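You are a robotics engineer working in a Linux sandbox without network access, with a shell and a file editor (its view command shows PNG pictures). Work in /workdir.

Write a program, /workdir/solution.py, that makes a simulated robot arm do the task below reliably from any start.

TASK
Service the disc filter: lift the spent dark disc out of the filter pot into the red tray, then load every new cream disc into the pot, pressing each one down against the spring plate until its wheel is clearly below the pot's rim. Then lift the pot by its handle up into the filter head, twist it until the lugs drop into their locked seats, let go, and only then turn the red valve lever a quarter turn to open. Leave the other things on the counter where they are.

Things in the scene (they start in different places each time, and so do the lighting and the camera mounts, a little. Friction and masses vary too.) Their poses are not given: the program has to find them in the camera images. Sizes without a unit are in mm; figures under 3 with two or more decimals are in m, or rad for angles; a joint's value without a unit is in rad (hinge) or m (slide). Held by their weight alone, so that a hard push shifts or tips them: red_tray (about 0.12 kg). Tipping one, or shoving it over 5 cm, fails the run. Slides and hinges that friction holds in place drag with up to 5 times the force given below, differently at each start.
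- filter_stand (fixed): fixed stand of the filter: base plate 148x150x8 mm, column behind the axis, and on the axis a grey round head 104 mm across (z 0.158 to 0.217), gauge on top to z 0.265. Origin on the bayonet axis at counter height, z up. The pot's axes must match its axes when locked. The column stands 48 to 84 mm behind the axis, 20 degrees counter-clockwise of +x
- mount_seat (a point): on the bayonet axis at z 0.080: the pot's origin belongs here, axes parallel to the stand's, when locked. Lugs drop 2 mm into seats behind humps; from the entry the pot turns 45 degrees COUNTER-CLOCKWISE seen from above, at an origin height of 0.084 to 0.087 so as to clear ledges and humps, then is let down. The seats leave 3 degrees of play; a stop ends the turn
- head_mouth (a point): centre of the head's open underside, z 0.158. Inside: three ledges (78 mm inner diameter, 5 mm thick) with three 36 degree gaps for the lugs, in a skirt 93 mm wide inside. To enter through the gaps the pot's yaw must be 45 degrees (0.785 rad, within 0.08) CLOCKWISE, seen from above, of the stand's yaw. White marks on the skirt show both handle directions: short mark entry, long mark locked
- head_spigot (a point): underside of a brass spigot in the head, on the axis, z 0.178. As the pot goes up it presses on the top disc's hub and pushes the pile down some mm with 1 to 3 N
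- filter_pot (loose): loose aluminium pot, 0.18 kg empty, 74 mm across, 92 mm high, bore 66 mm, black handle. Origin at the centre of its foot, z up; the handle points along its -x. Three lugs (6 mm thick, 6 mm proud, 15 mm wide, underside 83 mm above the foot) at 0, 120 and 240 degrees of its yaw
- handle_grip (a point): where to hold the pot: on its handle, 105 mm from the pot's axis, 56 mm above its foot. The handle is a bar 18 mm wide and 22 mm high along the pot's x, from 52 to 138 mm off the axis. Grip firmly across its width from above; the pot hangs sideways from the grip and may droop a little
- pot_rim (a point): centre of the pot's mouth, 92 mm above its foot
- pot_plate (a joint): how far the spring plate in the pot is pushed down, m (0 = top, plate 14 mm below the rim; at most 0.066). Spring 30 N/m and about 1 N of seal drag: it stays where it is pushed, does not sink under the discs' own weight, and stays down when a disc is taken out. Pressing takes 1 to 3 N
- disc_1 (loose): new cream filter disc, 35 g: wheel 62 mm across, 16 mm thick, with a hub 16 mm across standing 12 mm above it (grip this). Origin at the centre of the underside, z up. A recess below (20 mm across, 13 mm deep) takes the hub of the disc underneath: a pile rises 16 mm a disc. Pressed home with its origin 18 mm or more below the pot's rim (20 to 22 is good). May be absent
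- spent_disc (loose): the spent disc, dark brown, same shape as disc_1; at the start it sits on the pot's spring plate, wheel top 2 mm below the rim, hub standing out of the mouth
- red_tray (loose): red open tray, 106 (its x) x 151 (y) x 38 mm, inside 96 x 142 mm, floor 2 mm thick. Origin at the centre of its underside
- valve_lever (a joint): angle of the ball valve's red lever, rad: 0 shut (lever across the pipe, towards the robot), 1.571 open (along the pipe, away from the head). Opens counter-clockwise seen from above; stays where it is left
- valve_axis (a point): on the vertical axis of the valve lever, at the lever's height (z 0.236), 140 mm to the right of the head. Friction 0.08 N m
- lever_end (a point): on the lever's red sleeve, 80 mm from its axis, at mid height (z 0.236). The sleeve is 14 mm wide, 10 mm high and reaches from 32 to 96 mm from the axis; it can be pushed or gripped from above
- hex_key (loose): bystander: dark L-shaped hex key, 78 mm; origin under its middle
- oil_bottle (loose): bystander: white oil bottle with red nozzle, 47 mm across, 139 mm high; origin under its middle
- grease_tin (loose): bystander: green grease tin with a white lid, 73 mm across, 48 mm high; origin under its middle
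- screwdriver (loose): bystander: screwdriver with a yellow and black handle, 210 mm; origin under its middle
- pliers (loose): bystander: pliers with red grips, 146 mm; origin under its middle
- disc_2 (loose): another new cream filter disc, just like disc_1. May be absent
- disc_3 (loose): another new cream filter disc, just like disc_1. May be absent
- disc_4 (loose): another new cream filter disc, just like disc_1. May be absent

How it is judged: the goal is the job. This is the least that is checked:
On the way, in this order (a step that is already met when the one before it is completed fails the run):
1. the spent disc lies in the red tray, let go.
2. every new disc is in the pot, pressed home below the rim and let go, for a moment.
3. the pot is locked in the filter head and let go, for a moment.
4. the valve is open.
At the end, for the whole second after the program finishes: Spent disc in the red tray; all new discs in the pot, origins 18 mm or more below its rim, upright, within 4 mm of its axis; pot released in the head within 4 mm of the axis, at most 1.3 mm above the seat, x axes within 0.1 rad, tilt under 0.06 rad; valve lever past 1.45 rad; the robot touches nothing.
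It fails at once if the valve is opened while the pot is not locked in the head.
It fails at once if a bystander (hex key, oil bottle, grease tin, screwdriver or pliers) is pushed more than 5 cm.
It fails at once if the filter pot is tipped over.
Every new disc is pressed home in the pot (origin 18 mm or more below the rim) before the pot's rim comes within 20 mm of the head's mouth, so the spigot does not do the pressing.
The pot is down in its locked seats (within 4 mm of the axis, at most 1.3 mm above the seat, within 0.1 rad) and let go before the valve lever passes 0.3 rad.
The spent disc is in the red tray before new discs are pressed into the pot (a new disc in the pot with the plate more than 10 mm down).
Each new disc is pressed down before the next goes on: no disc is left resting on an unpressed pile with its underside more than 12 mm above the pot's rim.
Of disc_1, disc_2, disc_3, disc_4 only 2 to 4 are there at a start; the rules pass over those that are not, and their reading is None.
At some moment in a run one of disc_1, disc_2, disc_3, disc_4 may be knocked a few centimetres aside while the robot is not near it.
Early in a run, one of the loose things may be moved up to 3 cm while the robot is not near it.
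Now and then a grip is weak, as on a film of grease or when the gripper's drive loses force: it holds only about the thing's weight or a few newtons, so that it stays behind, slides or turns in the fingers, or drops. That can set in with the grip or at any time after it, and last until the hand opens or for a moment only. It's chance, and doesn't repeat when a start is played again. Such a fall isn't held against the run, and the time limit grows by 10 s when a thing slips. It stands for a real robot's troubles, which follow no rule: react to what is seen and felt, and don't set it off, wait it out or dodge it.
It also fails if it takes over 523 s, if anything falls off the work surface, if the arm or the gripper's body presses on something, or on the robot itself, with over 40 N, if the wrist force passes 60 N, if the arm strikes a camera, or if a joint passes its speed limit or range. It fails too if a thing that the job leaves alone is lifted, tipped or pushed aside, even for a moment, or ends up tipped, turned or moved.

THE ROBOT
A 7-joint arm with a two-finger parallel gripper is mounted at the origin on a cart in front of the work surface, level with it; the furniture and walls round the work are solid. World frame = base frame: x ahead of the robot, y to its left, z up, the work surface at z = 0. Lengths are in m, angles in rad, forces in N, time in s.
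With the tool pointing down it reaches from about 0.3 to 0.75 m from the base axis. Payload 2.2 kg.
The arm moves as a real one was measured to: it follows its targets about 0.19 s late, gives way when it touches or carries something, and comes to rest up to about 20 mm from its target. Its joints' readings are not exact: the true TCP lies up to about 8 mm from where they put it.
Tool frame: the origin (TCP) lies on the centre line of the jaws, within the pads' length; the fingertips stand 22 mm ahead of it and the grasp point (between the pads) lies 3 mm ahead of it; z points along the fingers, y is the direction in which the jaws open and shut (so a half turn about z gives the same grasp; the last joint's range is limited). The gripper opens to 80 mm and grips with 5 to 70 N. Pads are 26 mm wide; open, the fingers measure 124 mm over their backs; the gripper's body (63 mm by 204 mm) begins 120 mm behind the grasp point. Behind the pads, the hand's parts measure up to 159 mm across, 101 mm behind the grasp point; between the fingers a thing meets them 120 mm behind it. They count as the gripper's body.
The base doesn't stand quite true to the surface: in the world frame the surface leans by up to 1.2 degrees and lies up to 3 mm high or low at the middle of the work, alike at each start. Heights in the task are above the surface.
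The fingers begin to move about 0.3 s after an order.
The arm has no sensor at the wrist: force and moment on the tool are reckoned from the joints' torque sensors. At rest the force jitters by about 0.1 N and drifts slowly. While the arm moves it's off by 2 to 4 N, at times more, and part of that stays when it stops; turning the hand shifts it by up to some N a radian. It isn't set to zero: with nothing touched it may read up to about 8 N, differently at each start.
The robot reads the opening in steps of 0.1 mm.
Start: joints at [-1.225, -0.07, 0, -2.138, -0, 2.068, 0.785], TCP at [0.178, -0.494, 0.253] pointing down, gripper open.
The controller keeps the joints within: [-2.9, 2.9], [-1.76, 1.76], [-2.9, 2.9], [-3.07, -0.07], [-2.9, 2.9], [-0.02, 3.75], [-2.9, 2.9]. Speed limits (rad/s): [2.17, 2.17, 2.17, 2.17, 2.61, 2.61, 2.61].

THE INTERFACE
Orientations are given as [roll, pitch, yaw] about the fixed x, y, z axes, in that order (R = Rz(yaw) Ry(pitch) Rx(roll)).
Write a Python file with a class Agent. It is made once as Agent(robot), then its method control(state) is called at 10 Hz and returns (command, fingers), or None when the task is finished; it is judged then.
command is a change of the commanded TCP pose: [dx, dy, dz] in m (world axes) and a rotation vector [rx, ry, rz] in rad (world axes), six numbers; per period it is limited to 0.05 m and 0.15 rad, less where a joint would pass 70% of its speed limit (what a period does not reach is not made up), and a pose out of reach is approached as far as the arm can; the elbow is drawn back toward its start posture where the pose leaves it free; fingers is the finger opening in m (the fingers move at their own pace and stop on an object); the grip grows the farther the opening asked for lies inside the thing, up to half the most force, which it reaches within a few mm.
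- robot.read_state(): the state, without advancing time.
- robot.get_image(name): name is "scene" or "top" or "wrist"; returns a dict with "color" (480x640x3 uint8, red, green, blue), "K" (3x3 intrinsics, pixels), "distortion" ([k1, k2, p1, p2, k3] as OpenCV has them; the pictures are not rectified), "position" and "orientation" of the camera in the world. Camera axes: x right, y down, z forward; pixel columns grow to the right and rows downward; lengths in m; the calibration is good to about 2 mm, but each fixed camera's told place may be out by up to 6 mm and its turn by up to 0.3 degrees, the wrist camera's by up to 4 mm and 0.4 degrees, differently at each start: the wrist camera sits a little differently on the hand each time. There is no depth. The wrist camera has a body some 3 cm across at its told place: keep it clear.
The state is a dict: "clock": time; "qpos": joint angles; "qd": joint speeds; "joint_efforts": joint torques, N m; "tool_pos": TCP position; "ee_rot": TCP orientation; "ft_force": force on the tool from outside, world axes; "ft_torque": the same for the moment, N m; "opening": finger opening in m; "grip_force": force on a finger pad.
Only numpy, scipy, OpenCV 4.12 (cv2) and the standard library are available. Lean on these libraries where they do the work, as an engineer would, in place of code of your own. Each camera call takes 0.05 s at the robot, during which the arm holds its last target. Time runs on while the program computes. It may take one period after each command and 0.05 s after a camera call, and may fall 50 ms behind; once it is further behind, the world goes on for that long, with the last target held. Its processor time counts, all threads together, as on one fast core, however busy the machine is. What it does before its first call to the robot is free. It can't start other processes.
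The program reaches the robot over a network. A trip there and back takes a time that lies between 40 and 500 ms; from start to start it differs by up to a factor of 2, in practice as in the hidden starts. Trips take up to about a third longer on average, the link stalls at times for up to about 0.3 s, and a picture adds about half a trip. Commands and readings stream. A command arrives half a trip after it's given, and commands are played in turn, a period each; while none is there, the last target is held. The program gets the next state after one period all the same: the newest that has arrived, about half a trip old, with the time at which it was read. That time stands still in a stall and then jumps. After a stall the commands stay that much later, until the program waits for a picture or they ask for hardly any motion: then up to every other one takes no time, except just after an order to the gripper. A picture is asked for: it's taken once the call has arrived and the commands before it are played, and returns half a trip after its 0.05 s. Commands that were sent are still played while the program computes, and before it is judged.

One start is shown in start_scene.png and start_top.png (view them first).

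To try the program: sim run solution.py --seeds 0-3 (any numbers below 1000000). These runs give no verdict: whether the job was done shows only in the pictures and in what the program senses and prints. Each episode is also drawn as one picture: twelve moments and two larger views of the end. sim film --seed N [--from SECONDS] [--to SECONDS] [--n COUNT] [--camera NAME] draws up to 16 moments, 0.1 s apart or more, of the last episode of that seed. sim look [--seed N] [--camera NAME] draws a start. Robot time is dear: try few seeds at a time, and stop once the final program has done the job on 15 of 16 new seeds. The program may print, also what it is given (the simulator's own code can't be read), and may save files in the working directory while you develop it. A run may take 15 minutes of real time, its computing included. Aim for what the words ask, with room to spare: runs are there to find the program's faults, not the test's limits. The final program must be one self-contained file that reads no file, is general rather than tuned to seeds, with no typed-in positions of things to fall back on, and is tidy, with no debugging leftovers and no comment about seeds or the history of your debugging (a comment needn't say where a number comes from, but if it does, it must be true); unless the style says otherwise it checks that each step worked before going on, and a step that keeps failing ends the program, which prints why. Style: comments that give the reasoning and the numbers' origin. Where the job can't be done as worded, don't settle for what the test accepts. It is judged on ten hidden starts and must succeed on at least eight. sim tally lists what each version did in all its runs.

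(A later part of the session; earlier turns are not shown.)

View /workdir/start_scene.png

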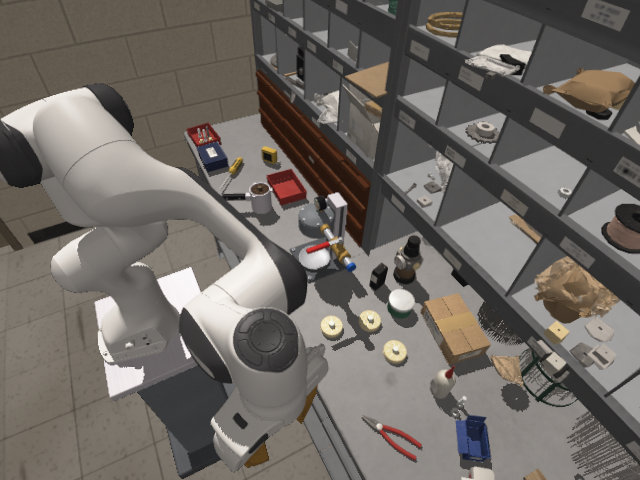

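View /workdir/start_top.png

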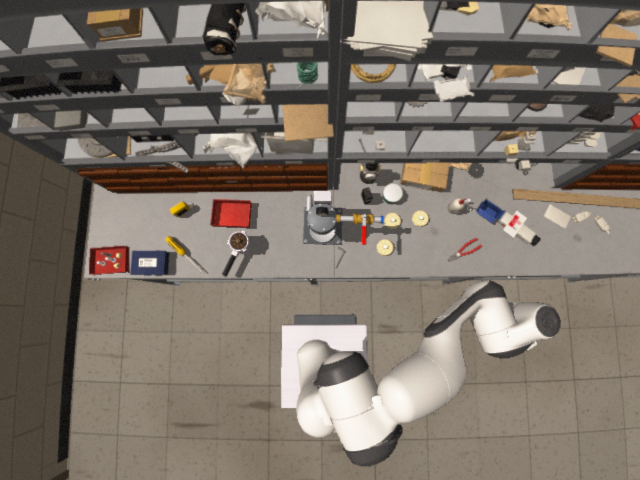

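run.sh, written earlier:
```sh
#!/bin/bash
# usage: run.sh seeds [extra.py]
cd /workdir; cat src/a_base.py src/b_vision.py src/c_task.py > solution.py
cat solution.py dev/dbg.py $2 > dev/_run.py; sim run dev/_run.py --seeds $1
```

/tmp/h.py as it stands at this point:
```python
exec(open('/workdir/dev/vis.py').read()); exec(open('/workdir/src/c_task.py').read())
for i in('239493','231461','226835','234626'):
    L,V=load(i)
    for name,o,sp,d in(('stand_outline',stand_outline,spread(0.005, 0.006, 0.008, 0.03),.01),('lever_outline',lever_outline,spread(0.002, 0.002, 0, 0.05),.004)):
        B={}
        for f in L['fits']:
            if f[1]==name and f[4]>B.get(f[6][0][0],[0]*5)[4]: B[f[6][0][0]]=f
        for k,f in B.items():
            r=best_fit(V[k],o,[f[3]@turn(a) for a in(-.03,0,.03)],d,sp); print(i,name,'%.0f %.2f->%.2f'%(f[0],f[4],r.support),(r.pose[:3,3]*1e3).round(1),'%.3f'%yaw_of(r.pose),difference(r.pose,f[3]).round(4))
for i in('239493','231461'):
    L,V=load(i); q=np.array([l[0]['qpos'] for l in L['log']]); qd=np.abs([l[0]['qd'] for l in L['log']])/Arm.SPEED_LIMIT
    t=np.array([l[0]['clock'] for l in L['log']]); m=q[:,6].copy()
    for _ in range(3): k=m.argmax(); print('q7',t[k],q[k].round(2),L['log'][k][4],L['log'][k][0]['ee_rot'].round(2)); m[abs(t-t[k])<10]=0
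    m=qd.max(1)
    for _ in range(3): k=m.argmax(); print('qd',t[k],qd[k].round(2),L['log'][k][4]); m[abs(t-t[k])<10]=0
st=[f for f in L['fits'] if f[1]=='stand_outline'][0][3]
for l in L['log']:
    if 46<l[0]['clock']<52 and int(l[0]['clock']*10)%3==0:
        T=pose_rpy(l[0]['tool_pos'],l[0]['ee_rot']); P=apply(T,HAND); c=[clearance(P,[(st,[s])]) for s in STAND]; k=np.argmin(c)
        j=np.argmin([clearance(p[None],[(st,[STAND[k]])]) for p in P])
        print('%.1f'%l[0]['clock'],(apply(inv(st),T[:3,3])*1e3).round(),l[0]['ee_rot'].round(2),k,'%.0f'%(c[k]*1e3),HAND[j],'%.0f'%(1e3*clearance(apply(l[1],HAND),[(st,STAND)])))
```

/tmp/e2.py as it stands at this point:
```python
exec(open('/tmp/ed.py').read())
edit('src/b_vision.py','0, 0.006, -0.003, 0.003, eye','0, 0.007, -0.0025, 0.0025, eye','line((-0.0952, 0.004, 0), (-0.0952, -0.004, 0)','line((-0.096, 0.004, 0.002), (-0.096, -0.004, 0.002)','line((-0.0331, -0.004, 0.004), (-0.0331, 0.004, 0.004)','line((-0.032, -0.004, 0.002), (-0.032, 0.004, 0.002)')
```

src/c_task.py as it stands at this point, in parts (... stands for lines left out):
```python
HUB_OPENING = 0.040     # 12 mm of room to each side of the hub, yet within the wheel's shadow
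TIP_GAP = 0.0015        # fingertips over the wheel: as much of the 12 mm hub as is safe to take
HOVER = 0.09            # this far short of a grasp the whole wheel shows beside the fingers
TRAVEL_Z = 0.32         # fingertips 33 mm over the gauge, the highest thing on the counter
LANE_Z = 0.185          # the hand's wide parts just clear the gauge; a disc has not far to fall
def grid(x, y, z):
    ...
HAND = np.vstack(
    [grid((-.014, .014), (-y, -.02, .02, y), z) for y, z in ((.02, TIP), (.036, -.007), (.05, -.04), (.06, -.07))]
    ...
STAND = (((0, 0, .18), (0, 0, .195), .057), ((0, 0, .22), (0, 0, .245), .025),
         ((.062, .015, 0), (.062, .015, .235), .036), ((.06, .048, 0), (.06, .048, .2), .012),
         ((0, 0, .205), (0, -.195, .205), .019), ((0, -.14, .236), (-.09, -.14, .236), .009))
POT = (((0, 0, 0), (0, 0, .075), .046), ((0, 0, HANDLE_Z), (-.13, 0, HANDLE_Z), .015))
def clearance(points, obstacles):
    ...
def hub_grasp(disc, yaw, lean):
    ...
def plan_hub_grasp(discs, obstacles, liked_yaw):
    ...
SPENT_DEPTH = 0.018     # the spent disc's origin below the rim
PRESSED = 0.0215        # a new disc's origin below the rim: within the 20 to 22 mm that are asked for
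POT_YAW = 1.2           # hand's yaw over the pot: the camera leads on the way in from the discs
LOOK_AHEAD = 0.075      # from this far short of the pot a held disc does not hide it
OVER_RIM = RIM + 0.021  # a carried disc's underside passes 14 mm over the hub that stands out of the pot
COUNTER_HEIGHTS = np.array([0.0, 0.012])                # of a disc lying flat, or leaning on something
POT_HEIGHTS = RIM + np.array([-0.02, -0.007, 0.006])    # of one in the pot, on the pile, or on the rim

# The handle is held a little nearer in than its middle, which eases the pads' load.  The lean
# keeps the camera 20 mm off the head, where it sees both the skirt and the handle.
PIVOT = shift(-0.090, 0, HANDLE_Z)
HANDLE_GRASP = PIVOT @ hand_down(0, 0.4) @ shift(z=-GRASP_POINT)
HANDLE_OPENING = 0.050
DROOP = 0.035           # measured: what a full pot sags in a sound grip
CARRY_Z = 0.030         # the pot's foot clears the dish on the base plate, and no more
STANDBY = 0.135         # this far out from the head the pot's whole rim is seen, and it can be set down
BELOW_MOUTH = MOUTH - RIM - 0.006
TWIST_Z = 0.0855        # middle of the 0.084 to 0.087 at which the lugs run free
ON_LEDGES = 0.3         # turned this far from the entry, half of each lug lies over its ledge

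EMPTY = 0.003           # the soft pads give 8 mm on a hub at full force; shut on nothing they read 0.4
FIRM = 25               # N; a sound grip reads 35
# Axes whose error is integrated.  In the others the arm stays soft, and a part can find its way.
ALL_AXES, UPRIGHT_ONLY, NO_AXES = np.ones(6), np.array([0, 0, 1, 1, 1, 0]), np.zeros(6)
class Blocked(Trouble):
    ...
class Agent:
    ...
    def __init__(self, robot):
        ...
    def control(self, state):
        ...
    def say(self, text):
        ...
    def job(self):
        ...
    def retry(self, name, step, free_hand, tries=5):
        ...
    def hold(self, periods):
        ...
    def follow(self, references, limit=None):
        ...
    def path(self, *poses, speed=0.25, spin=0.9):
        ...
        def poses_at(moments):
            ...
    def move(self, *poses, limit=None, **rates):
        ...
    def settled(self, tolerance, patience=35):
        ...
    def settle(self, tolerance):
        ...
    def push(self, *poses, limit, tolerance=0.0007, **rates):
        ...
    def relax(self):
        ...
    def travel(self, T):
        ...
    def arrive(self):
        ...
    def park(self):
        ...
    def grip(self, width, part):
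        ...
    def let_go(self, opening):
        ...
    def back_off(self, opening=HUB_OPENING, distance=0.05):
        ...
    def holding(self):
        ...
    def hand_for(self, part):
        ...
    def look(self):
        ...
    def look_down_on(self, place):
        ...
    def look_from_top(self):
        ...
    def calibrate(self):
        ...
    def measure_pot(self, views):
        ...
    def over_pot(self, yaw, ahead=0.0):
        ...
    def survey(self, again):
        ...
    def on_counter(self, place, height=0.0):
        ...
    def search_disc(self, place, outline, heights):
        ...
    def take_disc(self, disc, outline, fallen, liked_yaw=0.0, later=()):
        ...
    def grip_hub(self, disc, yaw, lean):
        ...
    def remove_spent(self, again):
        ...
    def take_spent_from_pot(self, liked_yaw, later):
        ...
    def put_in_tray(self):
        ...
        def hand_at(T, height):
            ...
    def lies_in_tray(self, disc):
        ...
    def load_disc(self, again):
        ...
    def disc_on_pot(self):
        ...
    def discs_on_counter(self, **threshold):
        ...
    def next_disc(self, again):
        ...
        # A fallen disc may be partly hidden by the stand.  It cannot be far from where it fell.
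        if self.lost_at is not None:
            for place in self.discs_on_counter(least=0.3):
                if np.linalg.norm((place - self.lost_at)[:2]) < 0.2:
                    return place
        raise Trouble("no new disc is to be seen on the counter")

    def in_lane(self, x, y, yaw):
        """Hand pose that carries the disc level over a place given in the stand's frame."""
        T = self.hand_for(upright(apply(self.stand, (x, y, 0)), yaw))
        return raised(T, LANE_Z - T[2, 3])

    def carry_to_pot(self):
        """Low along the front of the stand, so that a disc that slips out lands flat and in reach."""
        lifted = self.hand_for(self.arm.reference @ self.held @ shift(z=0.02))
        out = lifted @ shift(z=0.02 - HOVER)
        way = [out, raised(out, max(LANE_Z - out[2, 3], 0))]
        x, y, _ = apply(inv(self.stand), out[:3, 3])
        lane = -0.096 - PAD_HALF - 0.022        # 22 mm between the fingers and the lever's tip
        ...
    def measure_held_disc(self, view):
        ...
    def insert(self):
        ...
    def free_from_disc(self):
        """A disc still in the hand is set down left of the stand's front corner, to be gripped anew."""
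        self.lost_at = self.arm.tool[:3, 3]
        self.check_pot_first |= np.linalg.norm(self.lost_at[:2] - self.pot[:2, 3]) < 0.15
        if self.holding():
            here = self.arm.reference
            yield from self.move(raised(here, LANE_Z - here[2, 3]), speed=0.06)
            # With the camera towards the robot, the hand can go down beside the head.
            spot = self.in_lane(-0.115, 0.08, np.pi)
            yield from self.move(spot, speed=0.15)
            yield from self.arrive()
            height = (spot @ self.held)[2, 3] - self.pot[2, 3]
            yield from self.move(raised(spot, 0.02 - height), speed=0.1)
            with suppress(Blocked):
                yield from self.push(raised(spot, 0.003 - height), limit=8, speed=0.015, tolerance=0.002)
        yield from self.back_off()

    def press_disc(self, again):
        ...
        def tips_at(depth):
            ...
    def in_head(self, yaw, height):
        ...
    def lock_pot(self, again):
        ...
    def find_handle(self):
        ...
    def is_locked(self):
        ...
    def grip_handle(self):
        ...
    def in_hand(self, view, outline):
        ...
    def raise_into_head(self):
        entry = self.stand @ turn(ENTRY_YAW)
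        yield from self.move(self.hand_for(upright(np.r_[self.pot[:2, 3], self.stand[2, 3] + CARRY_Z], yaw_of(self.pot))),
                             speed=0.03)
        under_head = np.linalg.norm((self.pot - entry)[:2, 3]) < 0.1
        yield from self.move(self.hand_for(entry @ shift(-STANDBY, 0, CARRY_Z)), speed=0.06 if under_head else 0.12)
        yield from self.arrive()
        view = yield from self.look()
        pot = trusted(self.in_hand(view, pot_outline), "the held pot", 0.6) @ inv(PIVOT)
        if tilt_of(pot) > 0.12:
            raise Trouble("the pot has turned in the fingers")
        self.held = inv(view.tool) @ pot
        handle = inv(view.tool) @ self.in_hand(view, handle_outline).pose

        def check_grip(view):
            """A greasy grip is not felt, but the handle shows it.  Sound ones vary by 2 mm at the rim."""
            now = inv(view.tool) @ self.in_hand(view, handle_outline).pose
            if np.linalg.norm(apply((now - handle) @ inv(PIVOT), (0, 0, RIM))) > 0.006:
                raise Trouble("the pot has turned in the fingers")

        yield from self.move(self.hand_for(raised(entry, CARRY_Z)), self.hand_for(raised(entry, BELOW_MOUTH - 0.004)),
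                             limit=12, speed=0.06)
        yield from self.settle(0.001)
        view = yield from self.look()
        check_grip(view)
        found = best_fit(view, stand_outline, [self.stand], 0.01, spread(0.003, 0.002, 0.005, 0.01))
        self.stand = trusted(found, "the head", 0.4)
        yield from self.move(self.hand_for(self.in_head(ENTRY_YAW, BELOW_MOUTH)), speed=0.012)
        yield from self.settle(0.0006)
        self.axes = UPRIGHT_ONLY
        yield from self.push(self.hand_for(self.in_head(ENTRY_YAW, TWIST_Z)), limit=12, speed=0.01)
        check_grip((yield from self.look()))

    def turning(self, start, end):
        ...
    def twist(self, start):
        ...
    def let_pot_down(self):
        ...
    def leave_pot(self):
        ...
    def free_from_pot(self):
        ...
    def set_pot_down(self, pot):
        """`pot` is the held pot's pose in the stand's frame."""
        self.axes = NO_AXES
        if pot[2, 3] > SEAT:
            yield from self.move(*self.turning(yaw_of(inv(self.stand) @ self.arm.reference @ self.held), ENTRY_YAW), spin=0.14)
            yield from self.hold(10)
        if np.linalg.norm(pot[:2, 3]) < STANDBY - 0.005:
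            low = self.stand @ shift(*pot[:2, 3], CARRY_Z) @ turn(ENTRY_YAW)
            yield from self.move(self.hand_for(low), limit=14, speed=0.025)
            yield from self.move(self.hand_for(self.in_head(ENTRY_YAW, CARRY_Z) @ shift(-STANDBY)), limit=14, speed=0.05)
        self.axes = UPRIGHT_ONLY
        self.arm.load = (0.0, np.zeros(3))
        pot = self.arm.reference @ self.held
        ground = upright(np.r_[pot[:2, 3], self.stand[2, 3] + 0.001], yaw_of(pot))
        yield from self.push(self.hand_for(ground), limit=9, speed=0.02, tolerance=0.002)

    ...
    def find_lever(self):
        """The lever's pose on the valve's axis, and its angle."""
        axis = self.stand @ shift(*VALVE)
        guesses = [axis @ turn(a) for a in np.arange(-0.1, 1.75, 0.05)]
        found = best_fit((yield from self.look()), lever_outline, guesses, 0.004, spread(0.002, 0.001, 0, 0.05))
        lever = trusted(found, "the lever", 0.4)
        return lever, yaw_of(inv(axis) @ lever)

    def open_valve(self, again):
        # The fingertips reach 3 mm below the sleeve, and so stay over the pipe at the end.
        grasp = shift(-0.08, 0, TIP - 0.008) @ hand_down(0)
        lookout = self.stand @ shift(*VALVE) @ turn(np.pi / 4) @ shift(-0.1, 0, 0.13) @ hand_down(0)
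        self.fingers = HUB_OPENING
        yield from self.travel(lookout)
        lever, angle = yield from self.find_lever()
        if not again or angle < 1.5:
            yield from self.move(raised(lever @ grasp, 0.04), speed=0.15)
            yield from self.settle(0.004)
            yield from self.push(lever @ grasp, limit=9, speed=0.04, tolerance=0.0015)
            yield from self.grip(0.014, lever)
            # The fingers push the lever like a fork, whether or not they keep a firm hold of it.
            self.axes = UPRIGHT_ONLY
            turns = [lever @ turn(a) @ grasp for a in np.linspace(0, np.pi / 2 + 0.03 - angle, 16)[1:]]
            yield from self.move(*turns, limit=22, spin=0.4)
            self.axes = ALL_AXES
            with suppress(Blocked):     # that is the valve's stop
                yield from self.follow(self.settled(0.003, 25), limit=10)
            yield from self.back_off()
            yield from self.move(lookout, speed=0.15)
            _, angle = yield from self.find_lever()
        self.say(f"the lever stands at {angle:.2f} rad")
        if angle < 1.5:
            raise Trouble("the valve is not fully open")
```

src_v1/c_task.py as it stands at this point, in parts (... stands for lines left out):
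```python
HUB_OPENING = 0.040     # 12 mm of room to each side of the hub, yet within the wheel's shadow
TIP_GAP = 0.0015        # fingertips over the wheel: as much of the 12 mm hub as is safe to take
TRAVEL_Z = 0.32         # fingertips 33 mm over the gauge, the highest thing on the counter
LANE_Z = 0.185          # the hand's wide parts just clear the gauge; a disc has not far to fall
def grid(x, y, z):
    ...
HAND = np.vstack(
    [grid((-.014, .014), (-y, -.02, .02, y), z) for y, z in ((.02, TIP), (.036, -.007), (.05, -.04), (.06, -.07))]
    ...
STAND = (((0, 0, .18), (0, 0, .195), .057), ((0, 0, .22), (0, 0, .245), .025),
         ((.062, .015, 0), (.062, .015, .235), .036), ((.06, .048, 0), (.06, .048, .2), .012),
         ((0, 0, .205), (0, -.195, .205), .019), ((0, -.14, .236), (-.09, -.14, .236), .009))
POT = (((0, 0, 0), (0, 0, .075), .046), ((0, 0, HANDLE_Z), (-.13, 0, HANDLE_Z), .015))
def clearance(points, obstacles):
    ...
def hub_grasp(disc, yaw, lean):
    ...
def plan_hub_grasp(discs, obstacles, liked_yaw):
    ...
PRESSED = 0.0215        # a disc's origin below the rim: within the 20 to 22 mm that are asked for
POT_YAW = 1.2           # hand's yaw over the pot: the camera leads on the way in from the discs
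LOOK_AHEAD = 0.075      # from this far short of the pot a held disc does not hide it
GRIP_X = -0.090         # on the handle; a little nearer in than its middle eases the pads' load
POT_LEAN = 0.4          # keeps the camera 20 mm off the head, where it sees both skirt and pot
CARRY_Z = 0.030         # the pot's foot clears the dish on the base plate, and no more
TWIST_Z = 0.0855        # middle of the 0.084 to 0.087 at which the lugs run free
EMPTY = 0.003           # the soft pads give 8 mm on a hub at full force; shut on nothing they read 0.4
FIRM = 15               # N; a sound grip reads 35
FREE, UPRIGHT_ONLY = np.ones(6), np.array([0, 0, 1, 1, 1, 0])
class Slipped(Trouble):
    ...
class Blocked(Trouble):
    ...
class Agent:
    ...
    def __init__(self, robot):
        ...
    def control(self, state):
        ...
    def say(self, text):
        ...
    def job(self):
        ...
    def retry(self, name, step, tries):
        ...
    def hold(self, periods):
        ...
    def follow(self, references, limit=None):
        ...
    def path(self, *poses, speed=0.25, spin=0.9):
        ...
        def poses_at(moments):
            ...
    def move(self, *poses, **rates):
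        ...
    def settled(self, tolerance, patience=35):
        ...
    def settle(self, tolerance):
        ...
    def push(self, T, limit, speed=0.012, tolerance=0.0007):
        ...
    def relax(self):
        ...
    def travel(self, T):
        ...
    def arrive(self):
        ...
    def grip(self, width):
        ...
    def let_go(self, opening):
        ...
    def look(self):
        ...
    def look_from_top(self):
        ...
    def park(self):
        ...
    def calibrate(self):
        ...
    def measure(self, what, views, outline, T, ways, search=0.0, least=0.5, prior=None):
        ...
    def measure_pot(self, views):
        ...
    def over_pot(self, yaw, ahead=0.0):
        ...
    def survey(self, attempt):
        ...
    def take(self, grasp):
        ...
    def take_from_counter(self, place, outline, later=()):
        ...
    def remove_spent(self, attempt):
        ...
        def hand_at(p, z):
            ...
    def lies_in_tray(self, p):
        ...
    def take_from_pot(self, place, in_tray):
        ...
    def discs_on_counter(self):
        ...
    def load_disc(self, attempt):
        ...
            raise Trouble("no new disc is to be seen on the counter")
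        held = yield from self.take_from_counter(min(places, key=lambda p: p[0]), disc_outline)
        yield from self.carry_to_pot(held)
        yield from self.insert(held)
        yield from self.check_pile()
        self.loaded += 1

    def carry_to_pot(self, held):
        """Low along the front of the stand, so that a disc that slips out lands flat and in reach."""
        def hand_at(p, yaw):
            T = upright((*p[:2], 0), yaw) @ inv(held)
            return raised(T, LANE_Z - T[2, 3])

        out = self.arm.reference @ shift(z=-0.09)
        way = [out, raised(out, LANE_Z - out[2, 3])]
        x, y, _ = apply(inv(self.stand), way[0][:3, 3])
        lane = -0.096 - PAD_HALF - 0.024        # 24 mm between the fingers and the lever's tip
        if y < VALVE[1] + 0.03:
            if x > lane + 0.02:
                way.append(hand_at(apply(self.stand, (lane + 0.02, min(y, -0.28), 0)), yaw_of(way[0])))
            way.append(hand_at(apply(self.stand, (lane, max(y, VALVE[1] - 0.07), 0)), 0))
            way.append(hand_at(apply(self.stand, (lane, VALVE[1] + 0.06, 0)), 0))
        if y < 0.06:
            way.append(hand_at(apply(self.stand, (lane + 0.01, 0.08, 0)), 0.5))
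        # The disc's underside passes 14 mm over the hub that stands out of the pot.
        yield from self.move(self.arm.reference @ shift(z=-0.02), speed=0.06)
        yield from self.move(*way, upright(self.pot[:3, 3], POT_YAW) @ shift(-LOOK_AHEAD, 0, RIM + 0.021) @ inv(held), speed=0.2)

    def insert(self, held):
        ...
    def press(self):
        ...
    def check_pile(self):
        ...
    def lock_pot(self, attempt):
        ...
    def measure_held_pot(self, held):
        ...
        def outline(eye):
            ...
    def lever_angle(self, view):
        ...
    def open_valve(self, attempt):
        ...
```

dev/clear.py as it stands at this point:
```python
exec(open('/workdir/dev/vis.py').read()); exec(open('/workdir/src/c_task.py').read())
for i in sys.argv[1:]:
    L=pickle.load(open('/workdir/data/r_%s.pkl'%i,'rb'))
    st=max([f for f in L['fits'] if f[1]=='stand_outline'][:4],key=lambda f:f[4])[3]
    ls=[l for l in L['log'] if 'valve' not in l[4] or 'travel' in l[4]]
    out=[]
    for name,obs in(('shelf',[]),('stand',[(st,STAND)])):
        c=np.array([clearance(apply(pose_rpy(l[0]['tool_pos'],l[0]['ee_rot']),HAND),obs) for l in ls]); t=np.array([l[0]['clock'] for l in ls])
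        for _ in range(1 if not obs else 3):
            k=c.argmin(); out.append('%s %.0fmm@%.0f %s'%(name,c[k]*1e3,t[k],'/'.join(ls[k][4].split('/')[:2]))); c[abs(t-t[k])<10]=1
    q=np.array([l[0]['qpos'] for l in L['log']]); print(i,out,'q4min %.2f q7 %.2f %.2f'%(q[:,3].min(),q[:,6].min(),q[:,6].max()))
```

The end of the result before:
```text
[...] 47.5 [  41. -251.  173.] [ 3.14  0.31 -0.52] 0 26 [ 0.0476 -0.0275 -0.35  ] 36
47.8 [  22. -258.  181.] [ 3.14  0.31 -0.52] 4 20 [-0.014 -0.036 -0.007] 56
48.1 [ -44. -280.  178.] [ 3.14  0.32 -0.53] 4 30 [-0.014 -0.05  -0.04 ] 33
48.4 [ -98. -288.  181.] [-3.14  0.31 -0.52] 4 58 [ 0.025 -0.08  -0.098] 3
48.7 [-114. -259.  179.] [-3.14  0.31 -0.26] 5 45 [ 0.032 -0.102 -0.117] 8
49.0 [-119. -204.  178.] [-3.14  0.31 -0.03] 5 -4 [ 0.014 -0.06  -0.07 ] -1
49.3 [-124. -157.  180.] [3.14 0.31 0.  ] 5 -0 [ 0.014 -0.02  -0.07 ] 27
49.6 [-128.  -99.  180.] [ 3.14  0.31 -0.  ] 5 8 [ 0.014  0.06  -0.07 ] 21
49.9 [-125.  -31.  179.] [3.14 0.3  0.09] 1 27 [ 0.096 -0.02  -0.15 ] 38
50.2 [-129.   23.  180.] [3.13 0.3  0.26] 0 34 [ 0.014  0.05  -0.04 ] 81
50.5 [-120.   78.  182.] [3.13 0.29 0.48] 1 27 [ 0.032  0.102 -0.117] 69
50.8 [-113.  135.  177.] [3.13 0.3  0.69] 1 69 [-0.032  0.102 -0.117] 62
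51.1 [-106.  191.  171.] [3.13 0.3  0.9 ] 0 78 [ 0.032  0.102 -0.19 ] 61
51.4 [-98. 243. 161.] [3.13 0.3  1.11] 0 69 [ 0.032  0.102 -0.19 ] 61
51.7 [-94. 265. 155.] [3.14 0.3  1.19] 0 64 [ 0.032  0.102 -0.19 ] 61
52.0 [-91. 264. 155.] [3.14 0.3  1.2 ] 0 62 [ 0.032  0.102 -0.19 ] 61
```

```bash
cd /workdir && cat > /tmp/h.py <<'E'
exec(open('/workdir/dev/vis.py').read()); exec(open('/workdir/src/c_task.py').read())
def ik(T,lim=None):
    q=np.r_[np.arctan2(T[1,3],T[0,3]),Arm.START[1:]]; q[6]=q[0]+.785-coordinates(T)[5]
    for _ in range(300):
        tool,J,_=Arm.kinematics(q)
        if lim and q[6]>=lim: q[6]=lim; J[:,6]=0; q=q+.3*np.linalg.pinv(J)@difference(T,tool); q[6]=lim; continue
        P=np.linalg.pinv(J); q=q+.5*P@difference(T,tool)+(np.eye(7)-P@J)@(2*Arm.ELBOW_PULL*(Arm.START-q))
    return q
cases={'pot -1.0':upright((.45,.35,.005),-1.05),'pot -.7':upright((.45,.36,.005),-.7),'pot-.1':upright((.42,.3,.005),-.1)}
for n,(x,y,a) in {'A':(.49,.09,-.13),'B':(.54,.09,-.13),'C':(.49,0,.12)}.items():
    s=upright((x,y,.005),a); cases['entry'+n]=s@turn(ENTRY_YAW)@shift(z=.06); cases['low'+n]=s@turn(ENTRY_YAW)@shift(z=.03)
    cases['lock'+n]=s@turn(LOCKED_YAW)@shift(z=.085)
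    for d in (.45,.7): cases['standby%s%.2f'%(n,d)]=s@turn(ENTRY_YAW)@shift(-.135,0,.03)@turn(d)
for n,P in cases.items():
    print('%-13s'%n,' | '.join('%5.2f %5.2f %4.2f %4.2f'%tuple(ik(P@shift(gx,0,.056)@hand_down(0,l))[[1,3,5,6]]) for gx,l in((-.09,.4),(-.105,.28),(-.115,.2))), ik(P@HANDLE_GRASP,2.87).round(2))
E
python3 /tmp/h.py; python3 dev/show.py 239493 log 228 240 4 | cut -c1-150
```

```text
pot -1.0       0.50 -1.89 2.18 3.02 |  0.47 -1.93 2.26 2.95 |  0.45 -1.95 2.31 2.90 [ 1.43  0.56 -0.52 -1.89 -0.12  2.21  2.87]
pot -.7        0.37 -2.12 2.38 2.84 |  0.35 -2.14 2.43 2.72 |  0.34 -2.15 2.45 2.64 [ 1.04  0.36 -0.07 -2.11 -0.54  2.36  2.87]
pot-.1         0.02 -2.67 2.78 2.64 | -0.00 -2.70 2.79 2.33 | -0.01 -2.70 2.77 2.12 [ 0.8   0.01 -0.   -2.68 -1.02  2.78  2.63]
entryA         0.10 -2.31 2.25 2.93 |  0.08 -2.33 2.32 2.83 |  0.06 -2.35 2.35 2.74 [ 1.22  0.12 -0.69 -2.32 -0.41  2.28  2.87]
lowA           0.16 -2.32 2.32 2.97 |  0.14 -2.35 2.39 2.85 |  0.12 -2.36 2.43 2.77 [ 1.19  0.2  -0.66 -2.33 -0.39  2.36  2.87]
lockA         -0.32 -2.80 2.67 2.17 | -0.33 -2.78 2.60 1.97 | -0.33 -2.75 2.54 1.87 [ 0.24 -0.33  0.18 -2.8  -0.56  2.66  2.16]
standbyA0.45   0.09 -2.43 2.41 2.88 |  0.07 -2.45 2.46 2.73 |  0.06 -2.46 2.49 2.62 [ 0.87  0.08 -0.08 -2.43 -0.61  2.4   2.87]
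standbyA0.70  -0.01 -2.59 2.55 2.73 | -0.03 -2.60 2.58 2.53 | -0.04 -2.60 2.58 2.40 [ 0.74 -0.02  0.01 -2.59 -0.73  2.54  2.72]
entryB         0.21 -2.16 2.24 2.86 |  0.19 -2.18 2.29 2.76 |  0.18 -2.19 2.33 2.68 [ 0.54  0.21 -0.05 -2.16 -0.49  2.23  2.87]
lowB           0.27 -2.17 2.30 2.89 |  0.25 -2.19 2.36 2.78 |  0.23 -2.21 2.39 2.70 [ 0.69  0.27 -0.21 -2.17 -0.46  2.31  2.87]
lockB         -0.18 -2.66 2.67 2.16 | -0.19 -2.64 2.61 1.95 | -0.19 -2.61 2.55 1.83 [ 0.24 -0.19  0.12 -2.66 -0.63  2.67  2.16]
standbyB0.45   0.18 -2.32 2.42 2.79 |  0.16 -2.33 2.46 2.65 |  0.15 -2.34 2.48 2.54 [ 0.82  0.17 -0.09 -2.32 -0.6   2.41  2.79]
standbyB0.70   0.08 -2.48 2.56 2.65 |  0.06 -2.48 2.58 2.45 |  0.06 -2.48 2.58 2.31 [ 0.73  0.07 -0.04 -2.48 -0.72  2.56  2.64]
entryC        -0.12 -2.62 2.49 2.65 | -0.13 -2.62 2.51 2.47 | -0.14 -2.62 2.51 2.35 [ 0.26 -0.12  0.07 -2.62 -0.65  2.48  2.65]
lowC          -0.04 -2.62 2.55 2.74 | -0.06 -2.63 2.58 2.54 | -0.06 -2.63 2.59 2.40 [ 0.28 -0.05  0.03 -2.62 -0.73  2.54  2.73]
lockC         -0.49 -3.01 2.91 1.30 | -0.50 -2.96 2.73 1.23 | -0.49 -2.92 2.62 1.18 [-0.06 -0.5   0.15 -3.01 -0.2   2.89  1.3 ]
standbyC0.45  -0.27 -2.89 2.68 2.61 | -0.29 -2.89 2.68 2.36 | -0.29 -2.89 2.66 2.21 [ 0.4  -0.28  0.18 -2.89 -0.75  2.67  2.59]
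standbyC0.70  -0.40 -3.04 2.90 2.20 | -0.40 -3.03 2.80 1.96 | -0.40 -3.01 2.73 1.84 [ 0.14 -0.41  0.37 -3.04 -0.61  2.89  2.18]
228.1 [376.1 415.5  65.4] e [-1.5  0.9  0.2] [ 1  3 -2] b [-0.5  1.3 -0.5] F [1.5 3.6 4.1] 50.0 0 grip_handle/grip/hold/follow
228.5 [376.1 415.5  65.4] e [-0.8  0.2  0.1] [ 0  2 -3] b [-0.3  1.1 -0.5] F [1.4 3.7 3.8] 38.4 0 grip_handle/grip/hold/follow
228.9 [376.1 415.5  65.4] e [ 0.6 -0.2  0. ] [ 1  2 -2] b [-0.8  1.3 -0.5] F [0.  4.1 4.1] 15.9 35 grip_handle/grip/hold/follow
229.3 [376.1 415.5  67.1] e [ 0.5 -0.2 -1.7] [ 1  2 -2] b [-0.9  1.3 -0.5] F [-0.1  4.2  4.2] 15.9 35 /raise_into_head/move/follow
229.7 [376.3 415.4  76.8] e [ -1.3  -0.1 -11.4] [-4 -3  5] b [-0.5  1.3 -0.5] F [2.9 4.2 2.8] 15.9 35 /raise_into_head/move/follow
230.1 [376.6 415.3  88.1] e [ -1.    0.2 -20.9] [-2 -3  5] b [-0.4  1.3 -0.5] F [2.4 3.3 0.6] 15.9 35 /raise_into_head/move/follow
230.5 [376.7 415.2  93.8] e [ -1.1   1.7 -19.7] [2 2 1] b [-0.4  1.3 -0.5] F [ 2.   3.8 -0.5] 15.9 35 /raise_into_head/move/follow
230.9 [379.4 392.   93.8] e [ -3.   24.9 -10.2] [ 2  2 36] b [-0.4  1.3 -0.5] F [ 1.7  4.1 -1.3] 15.9 35 /raise_into_head/move/follow
231.3 [384.9 345.6  93.8] e [-8.  71.3 -2.2] [  4   1 108] b [-0.4  1.3 -0.5] F [ 3.2  4.3 -2.1] 15.9 35 /raise_into_head/move/follow
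231.7 [390.4 299.2  93.8] e [ -8.6 100.9  -1.6] [  0   2 154] b [-0.4  1.3 -0.5] F [ 1.4  4.9 -0.2] 15.9 35 /raise_into_head/move/follow
232.1 [395.9 252.7  93.8] e [ -6.7 102.4  -0.8] [ -4   0 157] b [-0.4  1.3 -0.5] F [ 0.7  5.7 -1.6] 15.9 35 /raise_into_head/move/follow
232.5 [401.1 208.6  93.8] e [-4.8 97.5  0.8] [ -5  -2 153] b [-0.4  1.3 -0.5] F [ 2.7  7.2 -1.4] 15.9 35 /raise_into_head/move/follow
232.9 [402.8 194.7  93.8] e [ 0.8 62.   4.8] [ -9 -11 101] b [-0.4  1.3 -0.5] F [ 1.5  6.4 -1.8] 15.9 35 to_head/arrive/settle/follow
233.3 [402.8 194.7  93.8] e [ 1.3 27.  11.5] [ -3 -17  50] b [-0.4  1.3 -0.5] F [ 2.3  6.2 -1. ] 15.9 35 to_head/arrive/settle/follow
233.7 [402.8 194.7  93.8] e [-5.9 13.6  8.2] [ 9  3 25] b [ 1.4 -2.4 -5.1] F [2.5 5.8 0.6] 15.9 35 to_head/arrive/settle/follow
234.1 [402.8 194.7  93.8] e [-9.  14.8  4.1] [13 13  5] b [ 5.6 -5.3 -5.8] F [3.2 3.5 1.7] 15.9 35 to_head/arrive/settle/follow
234.5 [402.8 194.7  93.8] e [-0.1 13.   0.4] [  0 -15   4] b [ 6.1 -6.9 -5.8] F [0.9 6.5 0.9] 15.9 35 to_head/arrive/settle/follow
234.9 [402.8 194.7  93.8] e [ 3.8  7.9 -2.4] [ -6 -15   4] b [  2.4 -10.3  -4.6] F [0.1 4.4 1.2] 15.9 35 to_head/arrive/settle/follow
235.3 [402.8 194.7  93.8] e [ 3.   7.8 -3.2] [-2 -9  0] b [  2.4 -12.7  -3.5] F [1.  4.  1.1] 15.9 35 to_head/arrive/settle/follow
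235.7 [402.8 194.7  93.8] e [ 2.7  3.1 -4.4] [-5 -5 -7] b [  1.6 -13.3  -2.1] F [1.1 4.  0.7] 15.9 35 to_head/arrive/settle/follow
236.1 [402.8 194.7  93.8] e [ 2.   2.  -3.8] [  0  -2 -11] b [-0.2 -0.2  0.5] F [ 1.2  3.6 -0.8] 15.9 35 e_into_head/look/hold/follow
237.5 [409.  183.8  93.8] e [-5.1 12.7  0.8] [6 9 5] b [-0.2 -1.1 -1. ] F [ 0.8  3.9 -1.7] 15.9 35 /raise_into_head/move/follow
237.9 [426.8 152.2  93.7] e [-22.9  44.4   0.8] [16 13  4] b [-0.2 -1.1 -1. ] F [ 0.8  3.8 -1.7] 15.9 35 /raise_into_head/move/follow
238.3 [442.6 124.1  93.7] e [-36.7  61.2  -2.2] [21 15 -2] b [-0.2 -1.1 -1. ] F [ 0.8  6.4 -0.9] 15.9 35 /raise_into_head/move/follow
238.7 [455.1 102.   93.7] e [-32.   53.1  -2. ] [ 25  10 -17] b [-0.2 -1.1 -1. ] F [0.6 7.4 0.4] 15.9 35 /raise_into_head/move/follow
239.1 [463.9  86.4  93.7] e [-25.4  40.6  -2.1] [ 31  12 -19] b [-0.2 -1.1 -1. ] F [ 1.9  5.3 -1.1] 15.9 35 /raise_into_head/move/follow
239.5 [468.8  77.8  93.7] e [-19.   27.9  -3.3] [26 20  1] b [-0.2 -1.1 -1. ] F [ 0.5  6.1 -0.1] 15.9 35 /raise_into_head/move/follow
239.9 [469.6  76.3  98.2] e [-11.3  13.3  -8.1] [17 17  4] b [-0.2 -1.1 -1. ] F [1.4 5.6 0. ] 15.9 35 /raise_into_head/move/follow
```

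```bash
cd /workdir && cat > /tmp/e2.py <<'E'
exec(open('/tmp/ed.py').read())
edit('src/b_vision.py','0, 0.007, -0.0025, 0.0025, eye','0, 0.0066, -0.0025, 0.0025, eye','line((-0.096, 0.004, 0.002), (-0.096, -0.004, 0.002)','line((-0.0955, 0.004, 0.002), (-0.0955, -0.004, 0.002)','line((-0.032, -0.004, 0.002), (-0.032, 0.004, 0.002)','line((-0.0326, -0.004, 0.002), (-0.0326, 0.004, 0.002)')
edit('src/c_task.py',
('# The handle is held a little','HANDLE_OPENING ='),
'''# The lean keeps the camera 20 mm outside the head's skirt, where it sees both that and the handle.
# Any more of it would take the last joint to its limit at the entry.
PIVOT = shift(-0.105, 0, HANDLE_Z)
HANDLE_GRASP = PIVOT @ hand_down(0, 0.28) @ shift(z=-GRASP_POINT)
''',
'''STANDBY = 0.135         # this far out from the head the pot's whole rim is seen, and it can be set down
''','''# Clear of the head and its base plate, the pot's rim can be seen and it can be set down.  It waits
# there turned back from the entry's yaw, again for the last joint's sake.  In the stand's frame.
STANDBY = turn(ENTRY_YAW) @ shift(-0.135, 0, CARRY_Z) @ turn(0.45)
''',
'self.hand_for(entry @ shift(-STANDBY, 0, CARRY_Z))','self.hand_for(self.stand @ STANDBY)',
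'np.linalg.norm(pot[:2, 3]) < STANDBY - 0.005','np.linalg.norm(pot[:2, 3]) < np.linalg.norm(STANDBY[:2, 3]) - 0.005',
'@ shift(*pot[:2, 3], CARRY_Z) @ turn(ENTRY_YAW)','@ upright((*pot[:2, 3], CARRY_Z), ENTRY_YAW if pot[2, 3] > SEAT else yaw_of(pot))',
'self.hand_for(self.in_head(ENTRY_YAW, CARRY_Z) @ shift(-STANDBY))','self.hand_for(self.stand @ STANDBY)',
('    def in_lane','    def carry_to_pot'),
'''    def in_lane(self, x, y, yaw):
        """Hand pose over a place given in the stand's frame.  The disc is kept level, unless the
        hand would have to lean towards the stand for that."""
        lean = max(-coordinates(inv(self.held))[4], 0)
        return shift(*apply(self.stand, (x, y, 0))[:2], LANE_Z) @ hand_down(yaw, lean)

''',
('            spot = self.in_lane(-0.115','        yield from self.back_off()'),
'''            spot = shift(*apply(self.stand, (-0.115, 0.08, 0))[:2], LANE_Z) @ hand_down(np.pi)
            yield from self.move(spot, speed=0.15)
            yield from self.arrive()
            height = apply(spot @ self.held, around(WHEEL_R, 0, circle(12)))[:, 2].min() - self.pot[2, 3]
            yield from self.move(raised(spot, 0.02 - height), speed=0.1)
            with suppress(Blocked):
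                yield from self.push(raised(spot, 0.002 - height), limit=8, speed=0.015, tolerance=0.002)
''',
'spread(0.002, 0.001, 0, 0.05))\n        lever','spread(0.003, 0.002, 0, 0.05))\n        lever',
'guesses, 0.004, spread(0.003','guesses, 0.007, spread(0.003',
)
E
python3 /tmp/e2.py
cat > /tmp/h.py <<'E'
exec(open('/workdir/dev/vis.py').read()); exec(open('/workdir/src/c_task.py').read())
P0=shift(-.09,0,HANDLE_Z)
for i in('239493','231461','226835','234626'):
    L,V=load(i)
    for name,o,sp,d in(('stand_outline',stand_outline,spread(0.005, 0.006, 0.008, 0.03),.01),('lever_outline',lever_outline,spread(0.003, 0.002, 0, 0.05),.007)):
        B={}
        for f in L['fits']:
            if f[1]==name and f[4]>B.get(f[6][0][0],[0]*5)[4]: B[f[6][0][0]]=f
        for k,f in B.items():
            r=best_fit(V[k],o,[f[3]@turn(a) for a in(-.03,0,.03)],d,sp); print(i,name,'%.0f %.2f->%.2f'%(f[0],f[4],r.support),(r.pose[:3,3]*1e3).round(1),'%.3f'%yaw_of(r.pose))
    f=[f for f in L['fits'] if f[1] in('outline','lambda') and f[5]>100][0]; v=V[f[6][0][0]]
    R=[]
    for cut in(0,50,70):
        v.free[:cut]=0; r=fit([v],seen_from(P0,pot_outline),f[2],[0.004, 0.002, 0.004, 0.02, 0.1, 0.03], reaches=(14, 9, 5, 3, 2, 1.5)); R.append(r.pose@inv(P0)@shift(z=RIM))
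        print('   cut',cut,r.support,r.count,difference(R[-1],R[0]).round(4),tilt_of(r.pose))
E
python3 /tmp/h.py;  dev/run.sh 0,13 2>&1 | grep -v "loading.*done\|pressing.*done"; python3 dev/clear.py 250173 250343
```

```text
239493 stand_outline 8 0.95->0.91 [513.4  -1.9   4.3] 0.078
239493 stand_outline 245 0.80->0.81 [516.9   2.6   6.5] 0.083
239493 lever_outline 277 0.50->1.00 [ 524.9 -143.6  240.7] 0.076
239493 lever_outline 293 0.53->1.00 [ 524.7 -143.9  241. ] 1.647
   cut 0 0.9933333333333333 150 [0. 0. 0. 0. 0. 0.] 0.04371900310358513
   cut 50 0.9833333333333333 120 [-0.      0.      0.0001 -0.0008 -0.0007 -0.    ] 0.04266498568772751
   cut 70 1.0 108 [ 0.     -0.     -0.0001  0.0009 -0.0002  0.0004] 0.044326477577842555
231461 stand_outline 7 0.95->0.89 [506.6   7.7   4.3] -0.097
231461 stand_outline 180 0.80->0.81 [508.6  12.1   3.6] -0.090
231461 lever_outline 212 0.50->1.00 [ 492.9 -134.1  239.7] -0.105
231461 lever_outline 228 0.60->1.00 [ 492.9 -134.6  238.9] 1.473
   cut 0 1.0 141 [0. 0. 0. 0. 0. 0.] 0.027972448109067162
   cut 50 1.0 114 [ 0.     -0.     -0.0001  0.0007  0.0015 -0.0007] 0.02865432877033875
   cut 70 1.0 106 [ 0.     -0.     -0.0001  0.0009  0.0006 -0.0003] 0.028873954050858495
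226835 stand_outline 8 0.90->0.83 [493.8  22.1   4.6] -0.112
226835 stand_outline 215 0.81->0.82 [495.   27.2   4. ] -0.117
226835 lever_outline 249 0.62->1.00 [ 477.8 -118.1  240.1] -0.115
226835 lever_outline 264 0.72->1.00 [ 477.6 -118.8  240. ] 1.461
   cut 0 1.0 141 [0. 0. 0. 0. 0. 0.] 0.038112590586370405
   cut 50 0.9824561403508771 114 [ 0.     -0.     -0.0001  0.001  -0.001   0.0005] 0.03813832092180284
   cut 70 0.9902912621359223 103 [ 0.     -0.0001 -0.0003  0.003  -0.0003  0.0003] 0.04011041556991951
234626 stand_outline 9 0.94->0.89 [535.3  47.5   4.3] -0.044
234626 stand_outline 234 0.77->0.77 [538.2  52.3   4.7] -0.039
   cut 0 0.9933333333333333 150 [0. 0. 0. 0. 0. 0.] 0.07906193830508887
   cut 50 0.9916666666666667 120 [ 0.     -0.     -0.      0.0003 -0.0008  0.0003] 0.07910073119657328
   cut 70 0.9908256880733946 109 [ 0.     -0.     -0.0002  0.0017 -0.      0.0002] 0.08065542228482582
seed 0: ran (281.16 s, 3.41 s of it while the program computed)
  peaks (forces smoothed over 0.04 s; joint_speed as a share of its limit): {'wrist_N': 5.33, 'joint_speed': 0.5}
  printed:
    [  8.3 s] finding the parts: done
    [ 34.5 s] taking out the spent disc: done
    [ 73.6 s] the top disc is 21.4 mm below the rim and 0.7 mm off the axis
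    [116.8 s] the top disc is 21.5 mm below the rim and 1.2 mm off the axis
    [158.3 s] the top disc is 21.4 mm below the rim and 1.4 mm off the axis
    [201.3 s] the top disc is 21.3 mm below the rim and 1.4 mm off the axis
    [255.5 s] the pot hangs +0.024 rad and -0.8 mm from its seat
    [255.5 s] locking the pot: done
    [278.8 s] the lever stands at 1.57 rad
    [278.8 s] opening the valve: done
    [278.8 s] the filter is serviced
    r_250173
seed 13: ran (195.56 s, 2.62 s of it while the program computed)
  peaks (forces smoothed over 0.04 s; joint_speed as a share of its limit): {'wrist_N': 5.0, 'joint_speed': 0.44}
  printed:
    [  8.5 s] finding the parts: done
    [ 34.4 s] taking out the spent disc: done
    [ 77.8 s] the top disc is 20.5 mm below the rim and 0.5 mm off the axis
    [121.4 s] the top disc is 20.6 mm below the rim and 1.7 mm off the axis
    [168.0 s] the pot hangs +0.023 rad and -0.9 mm from its seat
    [168.0 s] locking the pot: done
    [193.2 s] the lever stands at 1.57 rad
    [193.2 s] opening the valve: done
    [193.2 s] the filter is serviced
    r_250343
seed 0 drawn, picture: /workdir/pics/film_32_0.png
seed 13 drawn, picture: /workdir/pics/film_32_13.png
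2 run
250173 ['shelf 17mm@33 remove_spent/put_in_tray', 'stand 13mm@51 load_disc/carry_to_pot', 'stand 14mm@92 load_disc/carry_to_pot', 'stand 15mm@177 load_disc/carry_to_pot'] q4min -2.81 q7 -1.77 2.88
250343 ['shelf 23mm@33 remove_spent/put_in_tray', 'stand 15mm@55 load_disc/carry_to_pot', 'stand 15mm@97 load_disc/carry_to_pot', 'stand 23mm@33 remove_spent/put_in_tray'] q4min -2.80 q7 -1.77 2.86
```

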